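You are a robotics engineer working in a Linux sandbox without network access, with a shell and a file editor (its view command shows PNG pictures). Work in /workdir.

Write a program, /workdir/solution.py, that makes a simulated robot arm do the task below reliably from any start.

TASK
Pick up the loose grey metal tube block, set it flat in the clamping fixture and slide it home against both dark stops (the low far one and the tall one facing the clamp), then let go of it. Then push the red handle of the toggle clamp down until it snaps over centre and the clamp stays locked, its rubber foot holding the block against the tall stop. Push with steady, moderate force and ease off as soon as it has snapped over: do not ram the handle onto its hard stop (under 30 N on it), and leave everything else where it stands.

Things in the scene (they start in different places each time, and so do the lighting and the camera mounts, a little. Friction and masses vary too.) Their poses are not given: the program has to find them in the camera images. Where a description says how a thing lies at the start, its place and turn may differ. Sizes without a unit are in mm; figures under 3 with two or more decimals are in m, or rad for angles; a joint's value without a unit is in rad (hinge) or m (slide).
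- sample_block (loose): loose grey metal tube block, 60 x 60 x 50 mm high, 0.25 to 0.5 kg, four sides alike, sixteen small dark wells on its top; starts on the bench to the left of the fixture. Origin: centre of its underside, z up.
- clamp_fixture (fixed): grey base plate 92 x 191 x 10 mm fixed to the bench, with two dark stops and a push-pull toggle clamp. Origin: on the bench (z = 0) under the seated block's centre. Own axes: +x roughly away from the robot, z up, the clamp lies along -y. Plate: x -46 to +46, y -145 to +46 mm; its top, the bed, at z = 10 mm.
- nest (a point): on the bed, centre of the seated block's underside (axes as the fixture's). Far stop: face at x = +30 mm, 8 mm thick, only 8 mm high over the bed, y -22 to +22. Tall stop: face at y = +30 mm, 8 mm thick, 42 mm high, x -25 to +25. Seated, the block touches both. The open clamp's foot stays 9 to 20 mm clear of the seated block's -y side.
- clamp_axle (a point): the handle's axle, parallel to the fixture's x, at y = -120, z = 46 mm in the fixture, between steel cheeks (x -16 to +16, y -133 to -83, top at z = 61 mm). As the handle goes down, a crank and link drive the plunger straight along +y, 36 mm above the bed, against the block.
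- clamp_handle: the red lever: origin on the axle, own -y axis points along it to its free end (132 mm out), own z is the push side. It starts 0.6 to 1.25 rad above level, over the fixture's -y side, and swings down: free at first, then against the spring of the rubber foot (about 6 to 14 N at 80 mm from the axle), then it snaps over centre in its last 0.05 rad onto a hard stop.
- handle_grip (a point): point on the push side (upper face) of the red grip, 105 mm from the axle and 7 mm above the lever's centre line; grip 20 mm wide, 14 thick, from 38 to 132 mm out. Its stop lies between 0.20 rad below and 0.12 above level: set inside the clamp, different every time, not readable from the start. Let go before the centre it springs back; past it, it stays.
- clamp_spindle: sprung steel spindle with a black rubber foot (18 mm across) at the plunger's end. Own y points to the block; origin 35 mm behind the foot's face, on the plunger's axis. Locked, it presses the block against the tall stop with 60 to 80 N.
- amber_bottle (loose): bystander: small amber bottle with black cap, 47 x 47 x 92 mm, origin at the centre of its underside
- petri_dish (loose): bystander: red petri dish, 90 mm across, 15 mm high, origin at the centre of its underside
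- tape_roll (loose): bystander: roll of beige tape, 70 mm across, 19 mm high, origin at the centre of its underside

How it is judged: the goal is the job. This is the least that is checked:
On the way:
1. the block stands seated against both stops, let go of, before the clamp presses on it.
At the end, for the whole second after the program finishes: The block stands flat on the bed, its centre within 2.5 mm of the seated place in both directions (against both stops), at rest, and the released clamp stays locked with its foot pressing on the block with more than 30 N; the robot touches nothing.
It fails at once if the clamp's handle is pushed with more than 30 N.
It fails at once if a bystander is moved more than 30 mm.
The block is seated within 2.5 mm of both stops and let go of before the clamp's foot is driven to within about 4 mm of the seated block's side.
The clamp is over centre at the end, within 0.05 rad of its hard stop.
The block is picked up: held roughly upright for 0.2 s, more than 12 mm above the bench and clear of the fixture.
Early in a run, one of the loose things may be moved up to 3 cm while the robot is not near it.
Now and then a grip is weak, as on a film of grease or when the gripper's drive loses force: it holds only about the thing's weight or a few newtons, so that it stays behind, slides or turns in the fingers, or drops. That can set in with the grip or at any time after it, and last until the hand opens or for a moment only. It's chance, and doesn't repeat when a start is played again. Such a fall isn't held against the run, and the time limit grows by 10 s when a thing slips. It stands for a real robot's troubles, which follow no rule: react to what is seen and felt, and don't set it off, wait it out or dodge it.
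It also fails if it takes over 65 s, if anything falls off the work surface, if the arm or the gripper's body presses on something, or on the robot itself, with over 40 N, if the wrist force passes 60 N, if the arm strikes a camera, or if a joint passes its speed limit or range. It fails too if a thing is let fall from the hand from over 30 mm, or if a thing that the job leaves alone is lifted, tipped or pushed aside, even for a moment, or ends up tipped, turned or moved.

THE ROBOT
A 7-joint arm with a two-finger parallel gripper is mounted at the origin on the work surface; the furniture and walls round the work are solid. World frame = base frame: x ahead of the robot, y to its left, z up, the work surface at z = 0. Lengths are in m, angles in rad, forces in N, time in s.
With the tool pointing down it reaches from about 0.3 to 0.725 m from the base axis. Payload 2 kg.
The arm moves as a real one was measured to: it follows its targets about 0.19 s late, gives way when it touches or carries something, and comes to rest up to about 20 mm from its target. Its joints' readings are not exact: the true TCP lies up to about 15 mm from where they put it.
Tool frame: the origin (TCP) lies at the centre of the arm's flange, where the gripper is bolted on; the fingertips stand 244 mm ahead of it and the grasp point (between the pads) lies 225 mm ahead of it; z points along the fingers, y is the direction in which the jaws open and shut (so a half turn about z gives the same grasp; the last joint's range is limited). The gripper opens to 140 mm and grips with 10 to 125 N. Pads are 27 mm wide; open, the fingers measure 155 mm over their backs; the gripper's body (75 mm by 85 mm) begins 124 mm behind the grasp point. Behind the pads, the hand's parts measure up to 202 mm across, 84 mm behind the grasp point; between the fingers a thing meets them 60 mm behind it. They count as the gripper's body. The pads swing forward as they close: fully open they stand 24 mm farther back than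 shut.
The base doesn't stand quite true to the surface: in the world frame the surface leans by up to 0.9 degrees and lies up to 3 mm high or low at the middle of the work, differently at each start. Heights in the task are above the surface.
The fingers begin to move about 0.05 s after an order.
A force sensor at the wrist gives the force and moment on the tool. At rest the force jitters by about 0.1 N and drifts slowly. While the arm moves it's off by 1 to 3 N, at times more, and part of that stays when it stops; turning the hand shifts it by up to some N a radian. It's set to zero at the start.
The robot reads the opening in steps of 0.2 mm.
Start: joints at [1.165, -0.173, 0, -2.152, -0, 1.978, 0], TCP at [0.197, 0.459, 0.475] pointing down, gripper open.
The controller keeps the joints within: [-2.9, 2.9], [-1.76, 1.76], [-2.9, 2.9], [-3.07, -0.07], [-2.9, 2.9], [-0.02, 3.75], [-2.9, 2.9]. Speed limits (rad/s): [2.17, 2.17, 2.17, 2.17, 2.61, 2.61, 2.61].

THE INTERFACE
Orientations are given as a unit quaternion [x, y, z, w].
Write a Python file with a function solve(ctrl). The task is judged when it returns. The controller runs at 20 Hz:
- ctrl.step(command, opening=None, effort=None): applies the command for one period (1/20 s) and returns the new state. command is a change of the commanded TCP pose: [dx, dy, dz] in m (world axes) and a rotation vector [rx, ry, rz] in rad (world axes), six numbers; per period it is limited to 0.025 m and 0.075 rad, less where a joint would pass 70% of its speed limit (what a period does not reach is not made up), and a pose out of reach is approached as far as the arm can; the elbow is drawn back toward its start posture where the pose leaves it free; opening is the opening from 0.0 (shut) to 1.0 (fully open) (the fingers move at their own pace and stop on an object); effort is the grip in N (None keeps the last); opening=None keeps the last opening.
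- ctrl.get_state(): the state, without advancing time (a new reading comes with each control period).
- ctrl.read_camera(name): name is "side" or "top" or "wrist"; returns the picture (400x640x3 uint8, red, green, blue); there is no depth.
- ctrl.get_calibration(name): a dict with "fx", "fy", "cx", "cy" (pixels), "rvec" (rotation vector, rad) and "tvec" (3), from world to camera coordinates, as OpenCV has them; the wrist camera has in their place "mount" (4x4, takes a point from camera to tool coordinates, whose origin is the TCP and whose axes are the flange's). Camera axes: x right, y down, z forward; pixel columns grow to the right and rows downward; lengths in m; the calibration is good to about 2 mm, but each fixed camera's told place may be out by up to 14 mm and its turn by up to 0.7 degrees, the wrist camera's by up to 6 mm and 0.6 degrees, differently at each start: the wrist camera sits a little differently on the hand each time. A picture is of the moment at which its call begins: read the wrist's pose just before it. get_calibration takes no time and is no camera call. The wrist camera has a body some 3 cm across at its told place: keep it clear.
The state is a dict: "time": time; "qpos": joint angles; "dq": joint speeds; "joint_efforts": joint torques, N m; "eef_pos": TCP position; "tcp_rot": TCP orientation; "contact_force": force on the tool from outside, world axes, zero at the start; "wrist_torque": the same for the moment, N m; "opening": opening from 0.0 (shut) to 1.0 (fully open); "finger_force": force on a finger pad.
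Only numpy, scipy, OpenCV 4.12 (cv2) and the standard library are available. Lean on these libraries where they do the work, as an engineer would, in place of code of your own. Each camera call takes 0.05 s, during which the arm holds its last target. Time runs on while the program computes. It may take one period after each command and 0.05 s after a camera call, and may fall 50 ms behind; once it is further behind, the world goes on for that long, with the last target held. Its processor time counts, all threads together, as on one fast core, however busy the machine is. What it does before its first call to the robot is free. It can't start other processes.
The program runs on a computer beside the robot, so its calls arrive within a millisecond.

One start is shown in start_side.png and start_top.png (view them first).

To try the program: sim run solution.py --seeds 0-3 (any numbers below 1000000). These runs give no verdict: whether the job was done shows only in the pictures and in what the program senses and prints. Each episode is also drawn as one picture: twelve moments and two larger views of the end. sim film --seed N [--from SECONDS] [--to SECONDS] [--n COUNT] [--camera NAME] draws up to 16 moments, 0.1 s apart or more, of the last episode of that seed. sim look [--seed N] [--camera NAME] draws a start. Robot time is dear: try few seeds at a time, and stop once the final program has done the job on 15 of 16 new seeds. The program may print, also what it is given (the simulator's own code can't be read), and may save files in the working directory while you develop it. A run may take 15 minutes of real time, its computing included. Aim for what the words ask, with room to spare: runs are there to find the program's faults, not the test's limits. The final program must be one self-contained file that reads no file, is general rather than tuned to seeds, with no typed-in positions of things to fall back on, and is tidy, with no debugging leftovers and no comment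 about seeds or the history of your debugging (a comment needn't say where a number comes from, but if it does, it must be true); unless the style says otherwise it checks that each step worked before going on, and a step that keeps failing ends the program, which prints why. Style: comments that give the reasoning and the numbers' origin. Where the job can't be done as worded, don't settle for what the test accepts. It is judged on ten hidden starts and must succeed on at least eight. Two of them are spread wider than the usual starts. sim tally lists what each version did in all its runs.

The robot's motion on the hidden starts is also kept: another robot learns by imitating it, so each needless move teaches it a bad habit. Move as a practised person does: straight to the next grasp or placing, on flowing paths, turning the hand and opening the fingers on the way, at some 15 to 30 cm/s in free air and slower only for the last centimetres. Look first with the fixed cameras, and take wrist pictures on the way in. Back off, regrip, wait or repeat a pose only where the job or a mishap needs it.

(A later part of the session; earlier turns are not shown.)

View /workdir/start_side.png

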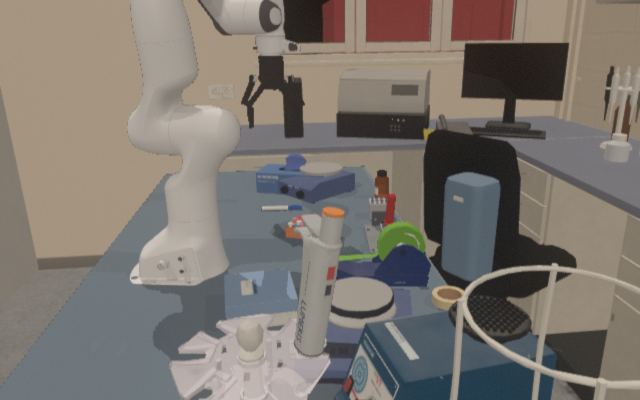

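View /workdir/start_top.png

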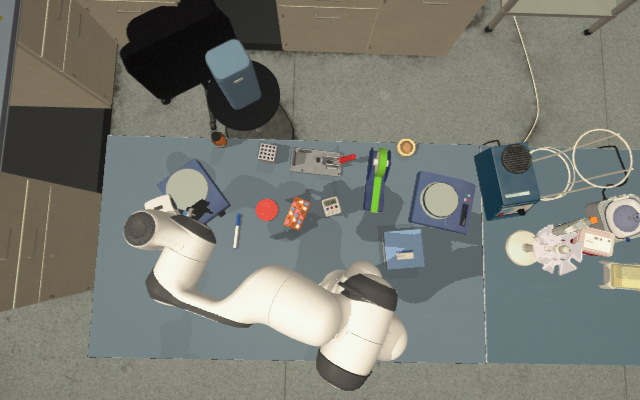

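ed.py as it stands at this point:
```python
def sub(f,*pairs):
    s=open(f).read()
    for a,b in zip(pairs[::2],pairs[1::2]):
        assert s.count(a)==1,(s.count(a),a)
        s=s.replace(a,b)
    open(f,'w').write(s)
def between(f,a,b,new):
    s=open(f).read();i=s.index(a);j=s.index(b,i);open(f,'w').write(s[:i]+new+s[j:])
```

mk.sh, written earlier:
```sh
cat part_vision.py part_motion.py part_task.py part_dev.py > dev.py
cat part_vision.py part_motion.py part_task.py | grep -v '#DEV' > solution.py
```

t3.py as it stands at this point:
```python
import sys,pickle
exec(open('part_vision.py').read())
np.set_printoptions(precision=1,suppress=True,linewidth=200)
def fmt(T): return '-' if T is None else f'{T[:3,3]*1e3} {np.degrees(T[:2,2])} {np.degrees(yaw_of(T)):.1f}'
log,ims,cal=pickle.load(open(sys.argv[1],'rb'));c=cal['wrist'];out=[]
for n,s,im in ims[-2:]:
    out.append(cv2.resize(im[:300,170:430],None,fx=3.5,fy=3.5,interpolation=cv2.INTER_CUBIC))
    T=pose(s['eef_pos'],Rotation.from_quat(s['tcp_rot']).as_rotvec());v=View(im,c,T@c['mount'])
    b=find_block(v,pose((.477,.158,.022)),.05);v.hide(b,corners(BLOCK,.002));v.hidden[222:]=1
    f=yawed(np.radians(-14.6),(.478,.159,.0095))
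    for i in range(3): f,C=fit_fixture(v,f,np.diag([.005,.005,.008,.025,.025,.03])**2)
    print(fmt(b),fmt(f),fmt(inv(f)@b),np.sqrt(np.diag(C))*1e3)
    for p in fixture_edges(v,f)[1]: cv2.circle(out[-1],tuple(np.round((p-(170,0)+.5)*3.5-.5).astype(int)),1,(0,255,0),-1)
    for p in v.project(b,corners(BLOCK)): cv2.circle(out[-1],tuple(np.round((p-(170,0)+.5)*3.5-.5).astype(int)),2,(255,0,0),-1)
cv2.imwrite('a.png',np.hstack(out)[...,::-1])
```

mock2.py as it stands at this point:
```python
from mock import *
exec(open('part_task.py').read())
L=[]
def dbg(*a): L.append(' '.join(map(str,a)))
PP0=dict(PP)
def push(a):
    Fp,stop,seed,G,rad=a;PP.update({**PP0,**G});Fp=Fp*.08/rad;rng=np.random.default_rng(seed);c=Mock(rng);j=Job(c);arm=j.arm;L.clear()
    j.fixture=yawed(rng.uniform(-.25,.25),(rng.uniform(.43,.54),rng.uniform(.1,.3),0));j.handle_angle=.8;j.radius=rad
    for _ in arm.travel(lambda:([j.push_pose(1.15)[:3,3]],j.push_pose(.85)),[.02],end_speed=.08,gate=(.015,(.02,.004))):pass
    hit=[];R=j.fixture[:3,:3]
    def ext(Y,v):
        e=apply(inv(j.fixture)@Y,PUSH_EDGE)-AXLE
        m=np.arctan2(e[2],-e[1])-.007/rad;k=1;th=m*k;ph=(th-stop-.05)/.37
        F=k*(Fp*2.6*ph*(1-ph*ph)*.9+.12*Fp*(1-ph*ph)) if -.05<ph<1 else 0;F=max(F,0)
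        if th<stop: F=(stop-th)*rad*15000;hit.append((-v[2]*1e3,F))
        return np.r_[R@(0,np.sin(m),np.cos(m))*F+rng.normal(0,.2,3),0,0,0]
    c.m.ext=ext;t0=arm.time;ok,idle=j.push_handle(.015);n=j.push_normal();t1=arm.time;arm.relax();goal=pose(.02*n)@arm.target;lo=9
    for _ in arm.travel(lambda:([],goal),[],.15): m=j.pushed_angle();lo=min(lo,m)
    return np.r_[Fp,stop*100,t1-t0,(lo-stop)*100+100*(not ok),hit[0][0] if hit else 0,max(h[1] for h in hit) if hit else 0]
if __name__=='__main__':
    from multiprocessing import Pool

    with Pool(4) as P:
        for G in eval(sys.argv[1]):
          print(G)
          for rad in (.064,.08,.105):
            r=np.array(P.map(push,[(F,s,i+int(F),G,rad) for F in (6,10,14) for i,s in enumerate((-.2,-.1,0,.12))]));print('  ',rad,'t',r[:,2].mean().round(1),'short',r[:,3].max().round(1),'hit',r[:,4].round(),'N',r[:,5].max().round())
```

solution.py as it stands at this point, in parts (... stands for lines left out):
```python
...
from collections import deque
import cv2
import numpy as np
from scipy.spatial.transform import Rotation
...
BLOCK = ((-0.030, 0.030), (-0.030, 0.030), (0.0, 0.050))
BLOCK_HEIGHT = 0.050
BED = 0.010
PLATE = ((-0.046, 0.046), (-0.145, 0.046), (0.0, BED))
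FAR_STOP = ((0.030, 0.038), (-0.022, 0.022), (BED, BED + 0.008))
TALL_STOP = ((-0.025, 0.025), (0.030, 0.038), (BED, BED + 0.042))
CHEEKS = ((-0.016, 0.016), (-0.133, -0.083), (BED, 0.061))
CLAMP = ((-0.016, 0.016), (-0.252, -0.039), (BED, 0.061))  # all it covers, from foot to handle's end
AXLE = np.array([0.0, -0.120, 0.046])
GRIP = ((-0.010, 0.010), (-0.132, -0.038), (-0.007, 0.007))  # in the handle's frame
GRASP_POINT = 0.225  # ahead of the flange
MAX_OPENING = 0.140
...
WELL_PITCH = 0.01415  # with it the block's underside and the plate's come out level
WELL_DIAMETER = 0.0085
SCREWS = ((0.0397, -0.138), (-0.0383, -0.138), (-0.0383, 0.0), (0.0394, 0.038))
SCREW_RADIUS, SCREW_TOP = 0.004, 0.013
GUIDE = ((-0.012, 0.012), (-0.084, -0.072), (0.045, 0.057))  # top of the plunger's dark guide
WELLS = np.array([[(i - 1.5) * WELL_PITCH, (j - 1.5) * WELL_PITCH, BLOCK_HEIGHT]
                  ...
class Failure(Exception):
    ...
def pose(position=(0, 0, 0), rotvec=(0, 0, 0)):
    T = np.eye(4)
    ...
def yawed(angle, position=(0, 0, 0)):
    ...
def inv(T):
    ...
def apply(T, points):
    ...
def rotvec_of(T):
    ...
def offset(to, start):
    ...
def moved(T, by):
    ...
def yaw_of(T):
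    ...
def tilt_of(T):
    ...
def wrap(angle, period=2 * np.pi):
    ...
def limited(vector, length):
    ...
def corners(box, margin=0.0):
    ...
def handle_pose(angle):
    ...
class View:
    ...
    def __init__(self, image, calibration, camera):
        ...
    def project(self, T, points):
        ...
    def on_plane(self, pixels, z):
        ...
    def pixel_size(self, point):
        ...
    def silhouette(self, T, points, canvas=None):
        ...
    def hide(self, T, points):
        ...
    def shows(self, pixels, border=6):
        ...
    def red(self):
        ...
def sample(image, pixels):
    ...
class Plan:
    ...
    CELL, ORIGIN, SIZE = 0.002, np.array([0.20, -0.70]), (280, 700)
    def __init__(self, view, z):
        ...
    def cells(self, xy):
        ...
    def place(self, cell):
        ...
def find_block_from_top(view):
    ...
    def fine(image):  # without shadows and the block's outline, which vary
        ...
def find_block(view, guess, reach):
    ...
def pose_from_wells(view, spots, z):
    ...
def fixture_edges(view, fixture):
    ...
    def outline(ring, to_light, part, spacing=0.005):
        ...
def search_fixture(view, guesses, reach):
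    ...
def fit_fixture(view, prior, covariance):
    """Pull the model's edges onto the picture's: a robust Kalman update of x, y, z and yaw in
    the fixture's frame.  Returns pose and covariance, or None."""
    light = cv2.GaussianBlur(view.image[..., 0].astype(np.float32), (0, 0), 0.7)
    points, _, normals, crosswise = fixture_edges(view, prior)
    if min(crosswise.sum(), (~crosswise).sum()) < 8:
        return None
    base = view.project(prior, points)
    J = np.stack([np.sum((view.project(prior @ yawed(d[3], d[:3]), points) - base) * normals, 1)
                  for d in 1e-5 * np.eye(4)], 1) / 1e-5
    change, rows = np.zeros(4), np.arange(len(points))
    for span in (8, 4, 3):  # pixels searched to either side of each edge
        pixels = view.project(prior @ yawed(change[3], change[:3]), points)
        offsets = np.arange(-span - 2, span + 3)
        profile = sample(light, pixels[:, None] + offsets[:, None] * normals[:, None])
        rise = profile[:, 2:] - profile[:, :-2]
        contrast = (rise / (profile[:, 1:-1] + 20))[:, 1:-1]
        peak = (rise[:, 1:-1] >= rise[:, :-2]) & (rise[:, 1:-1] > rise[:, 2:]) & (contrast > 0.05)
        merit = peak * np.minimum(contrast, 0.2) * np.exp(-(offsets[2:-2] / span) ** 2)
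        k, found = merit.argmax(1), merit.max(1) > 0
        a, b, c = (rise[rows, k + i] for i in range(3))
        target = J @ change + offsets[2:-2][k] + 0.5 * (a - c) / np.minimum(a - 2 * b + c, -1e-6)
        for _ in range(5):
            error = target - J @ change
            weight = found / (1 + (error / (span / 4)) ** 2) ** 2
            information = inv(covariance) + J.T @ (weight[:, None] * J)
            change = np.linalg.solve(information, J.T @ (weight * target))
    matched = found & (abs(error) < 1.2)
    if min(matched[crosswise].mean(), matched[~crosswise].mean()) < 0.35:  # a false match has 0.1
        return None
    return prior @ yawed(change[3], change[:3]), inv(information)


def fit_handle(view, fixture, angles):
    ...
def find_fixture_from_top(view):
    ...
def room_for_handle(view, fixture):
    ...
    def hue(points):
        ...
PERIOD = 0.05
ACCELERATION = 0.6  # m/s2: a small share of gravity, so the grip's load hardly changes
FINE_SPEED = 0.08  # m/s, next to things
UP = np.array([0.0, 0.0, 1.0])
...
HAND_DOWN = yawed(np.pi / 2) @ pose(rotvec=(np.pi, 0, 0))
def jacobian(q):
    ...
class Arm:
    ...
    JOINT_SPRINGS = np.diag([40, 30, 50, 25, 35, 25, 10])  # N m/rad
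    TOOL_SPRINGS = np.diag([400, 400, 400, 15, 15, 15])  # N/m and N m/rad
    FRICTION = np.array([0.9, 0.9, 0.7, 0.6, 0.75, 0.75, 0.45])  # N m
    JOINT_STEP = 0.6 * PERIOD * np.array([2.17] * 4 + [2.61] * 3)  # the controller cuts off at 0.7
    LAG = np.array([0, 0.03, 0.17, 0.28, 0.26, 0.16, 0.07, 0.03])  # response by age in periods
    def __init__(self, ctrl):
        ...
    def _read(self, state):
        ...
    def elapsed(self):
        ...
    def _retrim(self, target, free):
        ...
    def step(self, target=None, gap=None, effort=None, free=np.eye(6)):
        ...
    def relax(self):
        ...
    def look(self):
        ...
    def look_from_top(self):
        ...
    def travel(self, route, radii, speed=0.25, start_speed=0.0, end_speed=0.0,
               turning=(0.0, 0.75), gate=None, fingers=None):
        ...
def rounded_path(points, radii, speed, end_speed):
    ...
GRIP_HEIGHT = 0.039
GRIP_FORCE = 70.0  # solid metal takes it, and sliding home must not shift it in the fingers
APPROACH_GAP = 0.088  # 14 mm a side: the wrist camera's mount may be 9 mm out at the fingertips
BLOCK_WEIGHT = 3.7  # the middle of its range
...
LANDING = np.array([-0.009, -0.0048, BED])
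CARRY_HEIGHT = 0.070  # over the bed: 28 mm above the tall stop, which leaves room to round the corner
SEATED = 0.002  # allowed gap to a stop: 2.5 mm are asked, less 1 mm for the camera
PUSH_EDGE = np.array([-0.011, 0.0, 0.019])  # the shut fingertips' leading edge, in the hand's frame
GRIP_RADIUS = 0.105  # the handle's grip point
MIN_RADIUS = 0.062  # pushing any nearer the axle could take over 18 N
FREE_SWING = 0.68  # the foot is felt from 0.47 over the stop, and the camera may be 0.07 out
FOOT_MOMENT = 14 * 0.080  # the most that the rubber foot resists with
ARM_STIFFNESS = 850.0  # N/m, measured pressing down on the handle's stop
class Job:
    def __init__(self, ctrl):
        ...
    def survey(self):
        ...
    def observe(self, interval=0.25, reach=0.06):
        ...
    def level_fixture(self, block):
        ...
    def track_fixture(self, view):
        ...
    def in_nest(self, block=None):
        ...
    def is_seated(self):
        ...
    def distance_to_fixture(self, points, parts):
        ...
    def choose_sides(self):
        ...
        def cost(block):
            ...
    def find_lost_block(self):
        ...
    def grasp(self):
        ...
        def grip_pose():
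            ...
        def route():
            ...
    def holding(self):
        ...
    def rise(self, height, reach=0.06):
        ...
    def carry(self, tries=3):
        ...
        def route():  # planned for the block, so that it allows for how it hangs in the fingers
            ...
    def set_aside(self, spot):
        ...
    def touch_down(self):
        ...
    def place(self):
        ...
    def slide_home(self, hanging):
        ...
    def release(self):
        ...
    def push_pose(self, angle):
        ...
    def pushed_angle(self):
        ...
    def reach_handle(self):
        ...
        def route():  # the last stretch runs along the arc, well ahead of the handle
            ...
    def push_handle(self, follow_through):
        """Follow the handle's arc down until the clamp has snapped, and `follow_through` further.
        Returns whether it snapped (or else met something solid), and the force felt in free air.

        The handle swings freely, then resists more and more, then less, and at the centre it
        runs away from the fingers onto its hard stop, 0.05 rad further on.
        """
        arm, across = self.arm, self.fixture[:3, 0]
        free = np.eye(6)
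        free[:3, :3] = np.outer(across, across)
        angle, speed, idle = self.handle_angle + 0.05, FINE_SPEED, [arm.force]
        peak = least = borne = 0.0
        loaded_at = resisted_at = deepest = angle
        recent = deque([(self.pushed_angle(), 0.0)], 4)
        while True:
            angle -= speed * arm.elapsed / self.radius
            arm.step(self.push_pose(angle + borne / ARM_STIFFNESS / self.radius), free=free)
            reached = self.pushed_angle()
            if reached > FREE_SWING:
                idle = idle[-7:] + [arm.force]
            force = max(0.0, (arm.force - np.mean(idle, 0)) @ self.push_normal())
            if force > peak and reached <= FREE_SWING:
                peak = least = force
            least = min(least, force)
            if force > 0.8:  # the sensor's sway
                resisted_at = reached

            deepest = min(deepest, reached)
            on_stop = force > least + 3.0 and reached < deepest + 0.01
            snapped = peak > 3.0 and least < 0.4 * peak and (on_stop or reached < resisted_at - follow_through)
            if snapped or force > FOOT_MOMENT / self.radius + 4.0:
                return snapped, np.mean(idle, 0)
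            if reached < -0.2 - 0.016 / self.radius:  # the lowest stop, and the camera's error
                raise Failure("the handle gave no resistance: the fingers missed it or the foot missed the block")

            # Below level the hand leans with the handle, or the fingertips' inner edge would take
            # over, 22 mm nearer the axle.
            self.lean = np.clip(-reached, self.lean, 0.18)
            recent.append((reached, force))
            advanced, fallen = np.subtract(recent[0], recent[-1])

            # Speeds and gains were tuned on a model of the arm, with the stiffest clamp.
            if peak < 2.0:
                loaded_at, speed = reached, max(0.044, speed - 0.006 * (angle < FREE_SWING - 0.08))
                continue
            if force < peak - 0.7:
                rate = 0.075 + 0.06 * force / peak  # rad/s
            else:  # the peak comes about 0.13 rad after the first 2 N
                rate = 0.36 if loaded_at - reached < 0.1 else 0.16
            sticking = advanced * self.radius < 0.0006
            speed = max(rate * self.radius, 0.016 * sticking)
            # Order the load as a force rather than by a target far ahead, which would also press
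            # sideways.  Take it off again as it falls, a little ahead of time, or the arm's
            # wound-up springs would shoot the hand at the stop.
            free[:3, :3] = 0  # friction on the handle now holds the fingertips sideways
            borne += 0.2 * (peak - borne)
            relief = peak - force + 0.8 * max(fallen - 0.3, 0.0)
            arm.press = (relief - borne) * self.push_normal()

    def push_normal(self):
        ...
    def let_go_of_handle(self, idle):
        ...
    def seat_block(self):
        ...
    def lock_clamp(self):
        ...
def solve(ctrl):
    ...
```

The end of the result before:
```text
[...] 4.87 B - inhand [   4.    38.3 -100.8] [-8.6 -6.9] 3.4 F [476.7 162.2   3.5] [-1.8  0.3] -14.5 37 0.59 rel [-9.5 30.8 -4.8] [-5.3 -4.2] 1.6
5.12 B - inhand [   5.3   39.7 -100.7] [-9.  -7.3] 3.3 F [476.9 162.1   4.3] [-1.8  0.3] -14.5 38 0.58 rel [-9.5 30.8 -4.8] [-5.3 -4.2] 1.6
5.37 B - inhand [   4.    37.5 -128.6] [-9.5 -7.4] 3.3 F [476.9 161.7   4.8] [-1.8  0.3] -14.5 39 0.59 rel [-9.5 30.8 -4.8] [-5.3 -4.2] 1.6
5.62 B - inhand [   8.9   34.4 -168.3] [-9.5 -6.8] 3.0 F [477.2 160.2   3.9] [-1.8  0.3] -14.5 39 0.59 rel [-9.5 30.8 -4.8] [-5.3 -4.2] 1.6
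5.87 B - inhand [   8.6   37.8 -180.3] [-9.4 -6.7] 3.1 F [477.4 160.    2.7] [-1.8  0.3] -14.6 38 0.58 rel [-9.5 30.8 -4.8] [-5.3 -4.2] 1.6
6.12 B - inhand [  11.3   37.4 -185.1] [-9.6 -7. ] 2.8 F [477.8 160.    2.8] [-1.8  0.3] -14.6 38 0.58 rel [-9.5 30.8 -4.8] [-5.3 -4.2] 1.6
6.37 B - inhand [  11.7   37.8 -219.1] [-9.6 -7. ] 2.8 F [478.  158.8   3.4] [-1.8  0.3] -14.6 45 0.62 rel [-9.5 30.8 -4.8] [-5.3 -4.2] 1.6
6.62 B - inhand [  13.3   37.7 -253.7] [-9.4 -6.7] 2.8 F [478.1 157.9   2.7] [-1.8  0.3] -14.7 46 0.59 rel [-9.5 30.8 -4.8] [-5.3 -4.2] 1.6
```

```bash
cd /workdir && for f in $(ls -t d/run_*.txt | head -16); do echo -n "$f: "; grep ' rel ' $f | sed -E 's/.* ([0-9]+) ([0-9]\.[0-9]{2}) .*rel.*/\2/' | uniq | tr '\n' ' '; echo; done; cat t8.py | head -40
```

```text
d/run_26_0573.txt: 0.00 0.92 1.00 0.33 0.35 0.47 0.59 0.58 0.59 0.58 0.62 0.59 
d/run_25_0573.txt: 0.00 0.83 1.00 0.37 0.21 0.56 0.87 0.32 0.40 0.45 0.53 0.45 0.51 0.82 0.78 0.69 0.66 0.74 0.72 0.84 0.80 0.66 0.14 0.23 0.77 
d/run_24_6076.txt: 0.00 0.77 0.98 0.96 0.61 0.67 0.59 0.61 0.65 0.72 0.73 0.72 0.77 0.80 
d/run_23_6333.txt: 0.00 0.68 0.88 0.90 0.82 0.63 0.65 0.62 0.58 0.59 0.86 0.98 0.73 0.65 0.68 0.83 0.82 0.77 0.80 0.74 0.75 0.74 0.85 
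d/run_22_5613.txt: 0.00 0.76 0.71 0.67 0.71 0.69 0.71 0.61 0.56 0.69 0.73 0.60 0.73 0.77 0.56 0.49 0.45 0.47 0.51 0.57 
d/run_21_7704.txt: 0.00 0.68 0.77 0.71 0.63 0.62 0.65 0.63 0.66 0.68 0.66 0.65 0.66 0.71 0.76 0.75 0.78 0.79 0.73 0.70 0.68 0.70 0.75 0.67 0.73 
d/run_20_8151.txt: 0.00 0.92 0.90 0.86 0.87 0.88 0.89 0.87 0.84 0.85 0.93 0.76 0.81 0.88 0.90 0.87 0.89 0.81 0.91 0.78 
d/run_19_8899.txt: 0.00 0.88 0.90 0.85 0.72 0.74 0.77 0.76 0.70 0.79 0.87 0.78 0.77 0.82 0.76 0.80 0.76 0.78 0.80 0.81 0.64 0.90 
d/run_18_4153.txt: 0.00 0.94 0.91 0.80 0.66 0.69 0.78 0.90 0.98 0.99 0.98 0.93 0.99 0.95 0.93 0.92 0.90 0.86 0.83 0.90 0.93 0.99 0.92 0.91 0.85 0.92 0.89 0.90 0.87 0.89 0.92 0.90 0.82 0.91 
d/run_17_7704.txt: 0.00 0.83 0.80 0.65 0.66 0.73 0.75 0.70 0.71 0.74 
d/run_16_8567.txt: 0.00 0.93 0.96 0.91 0.90 0.98 0.99 0.98 0.99 0.85 0.92 0.76 0.73 0.75 0.74 0.81 0.87 0.90 0.82 0.69 0.85 0.87 
d/run_15_1755.txt: 0.00 0.93 0.79 0.86 0.80 0.79 0.80 0.77 0.76 0.73 0.77 0.80 0.90 0.83 0.77 0.75 0.78 0.84 0.82 0.81 0.77 0.64 0.82 0.91 0.68 
d/run_14_8362.txt: 0.00 0.77 0.92 0.82 0.84 0.86 0.69 0.66 0.69 0.71 0.57 0.49 0.86 0.81 0.83 0.82 0.81 0.85 0.84 0.75 0.69 0.71 0.80 
d/run_13_2435.txt: 0.00 1.00 0.95 0.85 0.92 0.74 0.88 0.79 0.82 0.76 0.84 0.89 0.85 0.78 0.72 0.81 0.88 
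d/run_12_0860.txt: 0.00 0.90 0.94 0.84 0.93 0.89 0.80 0.84 0.80 0.85 0.72 0.71 0.78 0.74 0.80 0.91 
d/run_11_9252.txt: 0.00 0.98 0.91 0.96 0.95 0.88 0.80 0.82 0.83 0.93 0.91 0.85 0.87 0.82 0.86 0.79 0.75 0.76 0.83 0.82 0.79 
import os;os.environ['OPENBLAS_NUM_THREADS']='1'
import pickle,glob,re,sys
exec(open('dev.py').read())
def one(f):
    log,ims,cal=pickle.load(open(f,'rb'));rows={};rng=np.random.default_rng(0);out=[]
    for l in open(f[:-3]+'txt'):
        m=re.match(r'([\d.]+) B \[(.*?)\] \[.*?\] (\S+) .* F \[(.*?)\] \[(.*?)\] (\S+) \d+ (\S+) \*',l)
        if m: rows[round(float(m[1]),1)]=[np.array(g.split(),float) for g in m.groups()[1:]]
    for n,s,im in ims:
        r=rows.get(round(s['time']+.001,1))
        if n!='wrist' or r is None: continue
        class C:
            get_calibration=lambda _,n:cal[n];get_state=lambda _:s;read_camera=lambda _,n:im
        v,_=Arm(C()).look();v.hide(yawed(np.radians(r[1][0]),r[0]/1e3),corners(BLOCK,.002))
        F=pose(r[2]/1e3,np.radians([-r[3][1],r[3][0],0]))@yawed(np.radians(r[4][0]))
        G=pose((*rng.uniform(-.03,.03,2),rng.uniform(-.005,.005)))@F@yawed(rng.uniform(-.04,.04));npt=fixture_edges(v,G)[3].sum()
        sc,R=search_fixture(v,[G@yawed(a) for a in (-.035,0,.035)],.045)
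        if R is None: continue
        fit=fit_fixture(v,R,np.diag([.005,.005,.008,.03])**2)
        out.append((npt,sc,np.linalg.norm((R-F)[:2,3])*1e3,np.linalg.norm((fit[0]-F)[:2,3])*1e3 if fit else -1,fit_fixture.q[1]))
    return out
from multiprocessing import Pool
with Pool(4) as P: r=np.array(sum(P.map(one,[f for f in glob.glob('d/run_*.pkl') if int(f.split('_')[1])>2]),[]))
np.set_printoptions(precision=2)
for lo,hi in ((0,40),(40,50),(50,300)):
    m=(r[:,0]>=lo)&(r[:,0]<hi);good=m&(r[:,2]<7)
    print(lo,m.sum(),'good',good.sum(),'score pct',np.percentile(r[good,1],[0,5,50]),'fit err',np.percentile(r[good,3],[0,50,95,100]));print('  inl',np.percentile(r[good,4],[0,5,50]));print(r[m&~good])
print('inliers',np.percentile(r[:,4],[0,2,50]))
```

```bash
cd /workdir && cat > t9.py <<'EOF'
import pickle,re,sys
exec(open('dev.py').read())
f=sys.argv[1];log,ims,cal=pickle.load(open(f,'rb'));rows={}
for l in open(f[:-3]+'txt'):
    m=re.match(r'([\d.]+) B \[(.*?)\] \[.*?\] (\S+) .* F \[(.*?)\] \[(.*?)\] (\S+) \d+ (\S+) ',l)
    if m: rows[round(float(m[1]),1)]=[np.array(g.split(),float) for g in m.groups()[1:]]
out=[]
for n,s,im in ims:
    t=round(s['time']+.001,1);r=rows.get(t)
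    if n!='wrist' or r is None or str(t) not in sys.argv[2:]: continue
    class C:
        get_calibration=lambda _,n:cal[n];get_state=lambda _:s;read_camera=lambda _,n:im
    v,_=Arm(C()).look();v.hide(yawed(np.radians(r[1][0]),r[0]/1e3),corners(BLOCK,.002))
    F=pose(r[2]/1e3,np.radians([-r[3][1],r[3][0],0]))@yawed(np.radians(r[4][0]))
    p,px,nr,cw=fixture_edges(v,F);o=cv2.resize(im[...,::-1],None,fx=2,fy=2)
    for q,c in zip(px,cw): cv2.circle(o,tuple(np.round(q*2+.5).astype(int).tolist()),1,(0,255,0) if c else (0,255,255),-1)
    out.append(o[:600,200:1000]); print(t,r)
cv2.imwrite('a.png',np.vstack([np.hstack(out[:2]),np.hstack(out[2:4])]))
EOF
python3 t9.py d/run_26_0573.pkl 1.9 3.8 4.1 4.3
```

View /workdir/a.png

```text
1.9 [array([469.7, 336.7,   1.7]), array([9.7]), array([477.2, 160.1,  -1.8]), array([-1.5, -0.1]), array([-14.5]), array([0.9])]
3.8 [array([470.1, 311.1,  75.5]), array([6.2]), array([474.7, 160.7,  -3.7]), array([-1.8,  0.3]), array([-14.6]), array([0.3])]
4.1 [array([471.6, 250.1,  82.5]), array([-5.2]), array([474.7, 160.7,  -3.7]), array([-1.8,  0.3]), array([-14.6]), array([0.3])]
4.3 [array([474.9, 192.8,  58.4]), array([-13.]), array([476.5, 160.6,   1.8]), array([-1.8,  0.3]), array([-14.6]), array([0.5])]
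```

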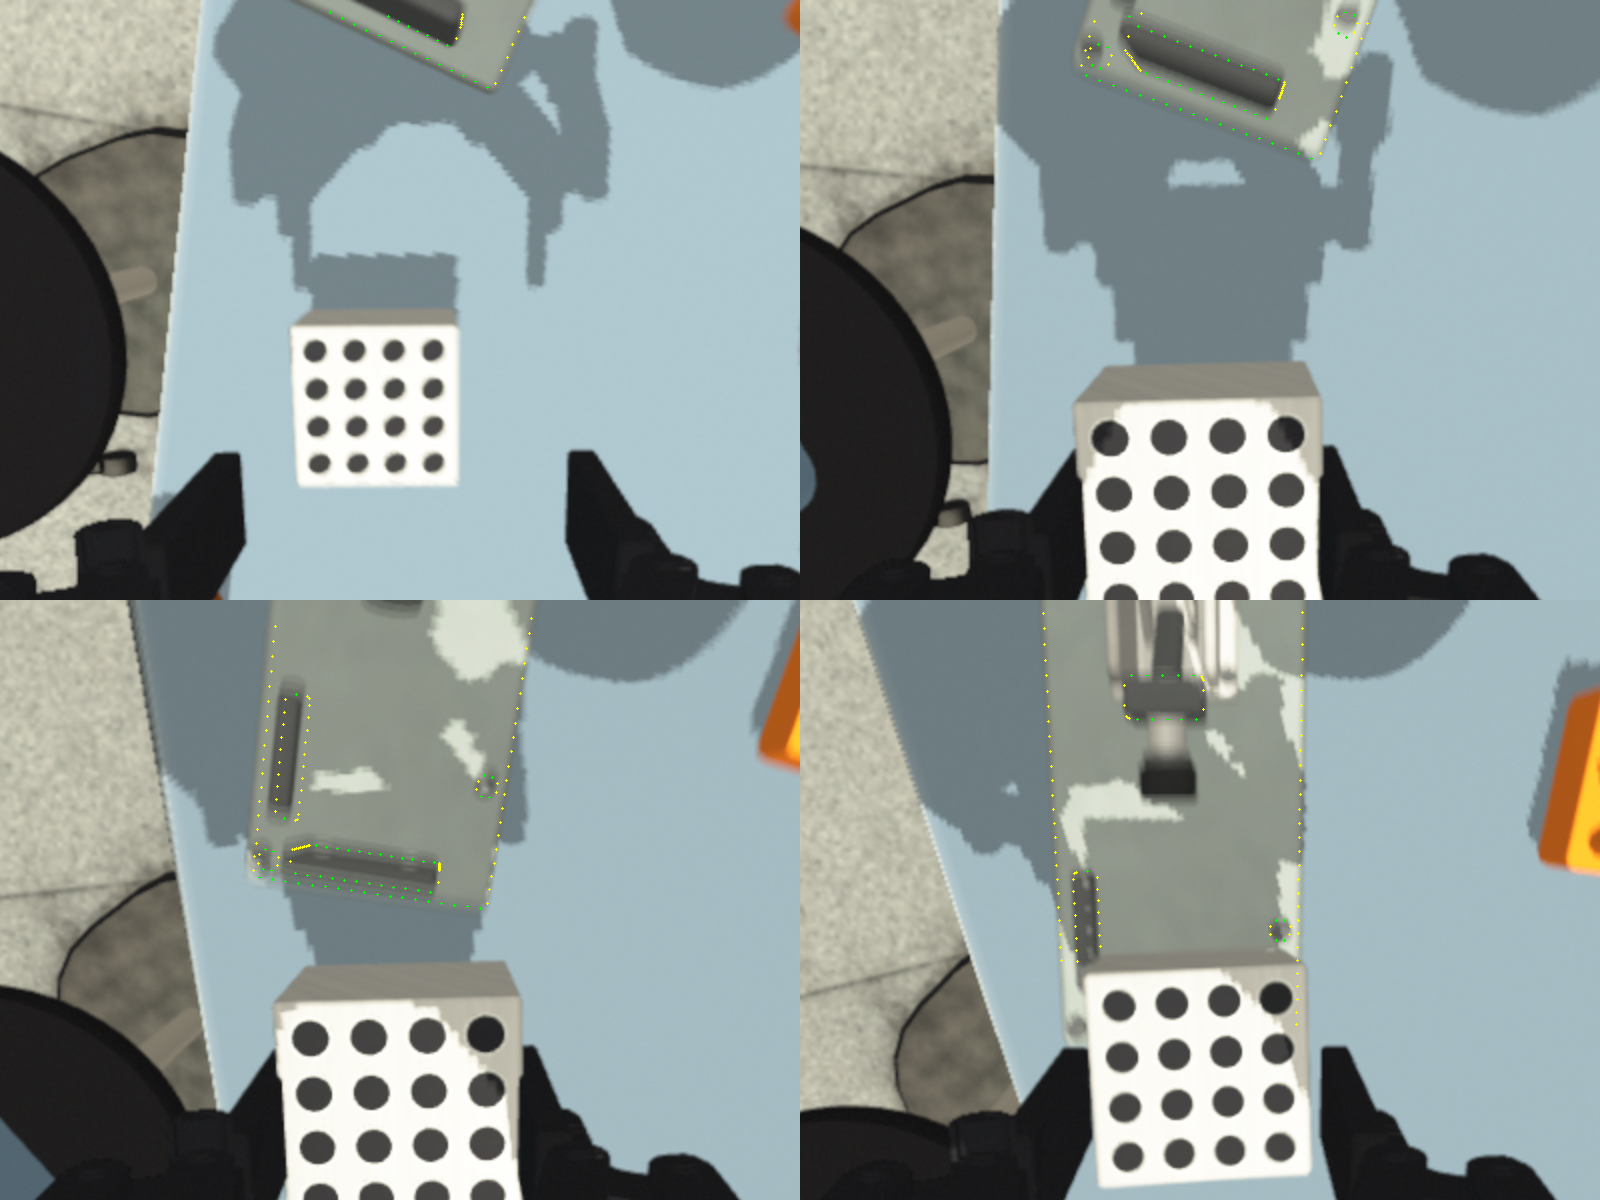

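```bash
cd /workdir && python3 - <<'EOF'
from ed import *
sub('part_vision.py','''    if min(matched[crosswise].mean(), matched[~crosswise].mean()) < 0.35:  # a false match has 0.1
''','''    # A false match has a share of about 0.1, a true one in a picture blurred by motion 0.3.
    if min(matched[crosswise].mean(), matched[~crosswise].mean()) < 0.25:
''')
sub('part_task.py','''raise Failure("the handle gave no resistance: the fingers missed it or the foot missed the block")''','''raise Failure("no resistance: the fingers missed the handle, or the foot missed the block")''')
EOF
sh mk.sh; md5sum solution.py; sim run solution.py --seeds 200-203
```

```text
77cedd40dfc2bede55ddf03cfa47ea81  solution.py
seed 200: ran (13.49 s, 0.24 s of it while the program computed)
  peaks (forces smoothed over 0.04 s; joint_speed as a share of its limit): {'wrist_N': 7.33, 'joint_speed': 0.39}
  printed:
    done: the block is seated and the clamp is locked
seed 201: ran (13.49 s, 0.24 s of it while the program computed)
  peaks (forces smoothed over 0.04 s; joint_speed as a share of its limit): {'wrist_N': 10.48, 'joint_speed': 0.34}
  printed:
    done: the block is seated and the clamp is locked
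seed 202: ran (13.7 s, 0.25 s of it while the program computed)
  peaks (forces smoothed over 0.04 s; joint_speed as a share of its limit): {'wrist_N': 9.48, 'joint_speed': 0.56}
  printed:
    done: the block is seated and the clamp is locked
seed 203: ran (13.93 s, 0.33 s of it while the program computed)
  peaks (forces smoothed over 0.04 s; joint_speed as a share of its limit): {'wrist_N': 7.46, 'joint_speed': 0.26}
  printed:
    done: the block is seated and the clamp is locked
seed 200 drawn, picture: /workdir/pics/film_33_200.png
seed 201 drawn, picture: /workdir/pics/film_33_201.png
seed 202 drawn, picture: /workdir/pics/film_33_202.png
seed 203 drawn, picture: /workdir/pics/film_33_203.png
4 run
```

```bash
cd /workdir && cat > ends.py <<'EOF'
import cv2,sys,numpy as np
rows=[]
for f in sys.argv[1:]:
    im=cv2.imread(f)[675:];cv2.putText(im,f[-7:-4],(10,60),0,1,(0,255,255),2);rows.append(np.hstack([im[:,:600],im[60:360,700:1100].repeat(3,0).repeat(3,1)[::2,::2]]))
cv2.imwrite('a.png',np.vstack(rows))
EOF
python3 ends.py pics/film_33_20[0-3].png
```

View /workdir/a.png

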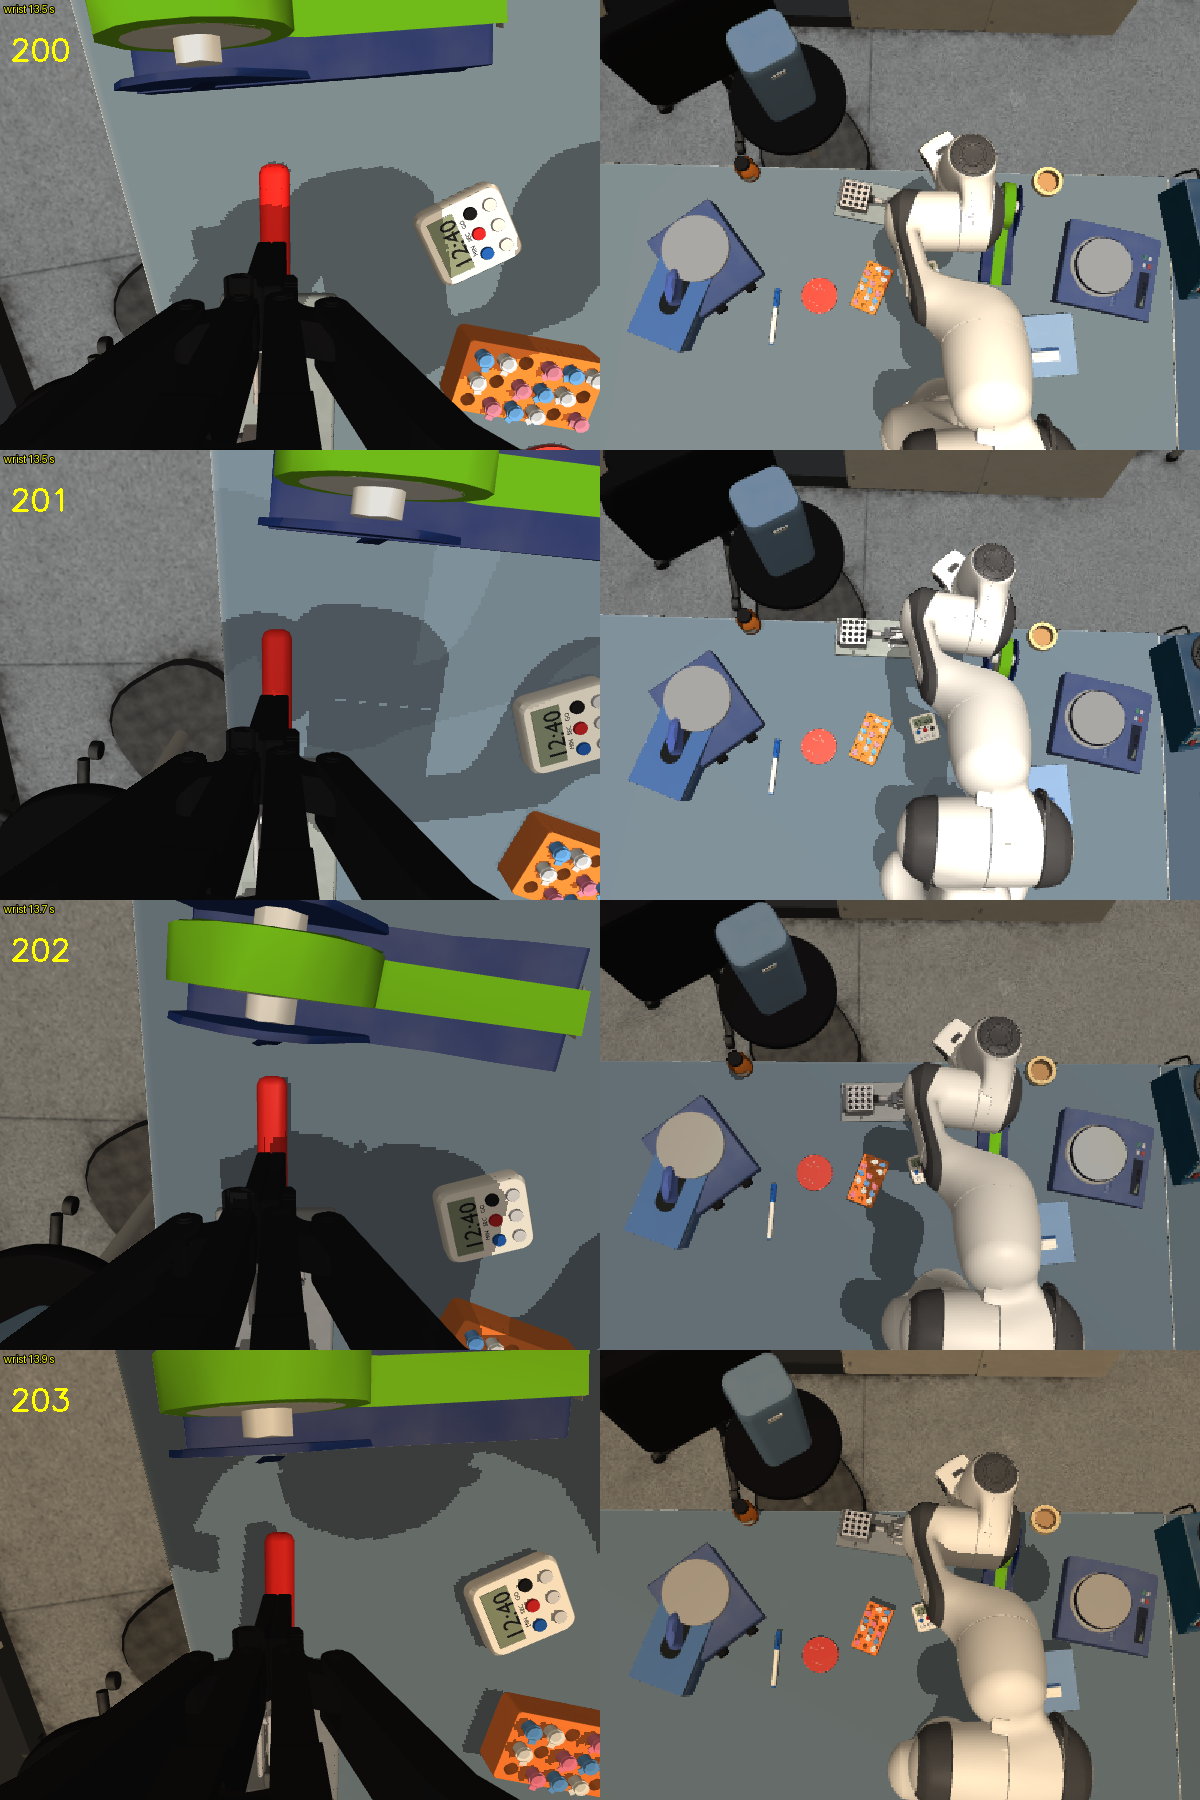

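```bash
cd /workdir && sim run solution.py --seeds 204-207 | tee o.txt; python3 ends.py $(grep -o '/workdir/pics/.*png' o.txt)
```

View /workdir/a.png

```text
seed 204: ran (14.32 s, 0.42 s of it while the program computed)
  peaks (forces smoothed over 0.04 s; joint_speed as a share of its limit): {'wrist_N': 8.39, 'joint_speed': 0.37}
  printed:
    done: the block is seated and the clamp is locked
seed 205: ran (14.86 s, 0.36 s of it while the program computed)
  peaks (forces smoothed over 0.04 s; joint_speed as a share of its limit): {'wrist_N': 7.8, 'joint_speed': 0.57}
  printed:
    done: the block is seated and the clamp is locked
seed 206: ran (25.92 s, 0.23 s of it while the program computed)
  peaks (forces smoothed over 0.04 s; joint_speed as a share of its limit): {'wrist_N': 10.61, 'joint_speed': 0.43}
  printed:
    the block is not seated: taking it again
    the block is not seated: taking it again
    the block is not seated: taking it again
    the block is not seated: taking it again
    the block is not seated: taking it again
    stopped: the block could not be seated in five tries
seed 207: ran (14.52 s, 0.37 s of it while the program computed)
  peaks (forces smoothed over 0.04 s; joint_speed as a share of its limit): {'wrist_N': 10.07, 'joint_speed': 0.49}
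  printed:
    done: the block is seated and the clamp is locked
seed 204 drawn, picture: /workdir/pics/film_37_204.png
seed 205 drawn, picture: /workdir/pics/film_37_205.png
seed 206 drawn, picture: /workdir/pics/film_37_206.png
seed 207 drawn, picture: /workdir/pics/film_37_207.png
4 run
```

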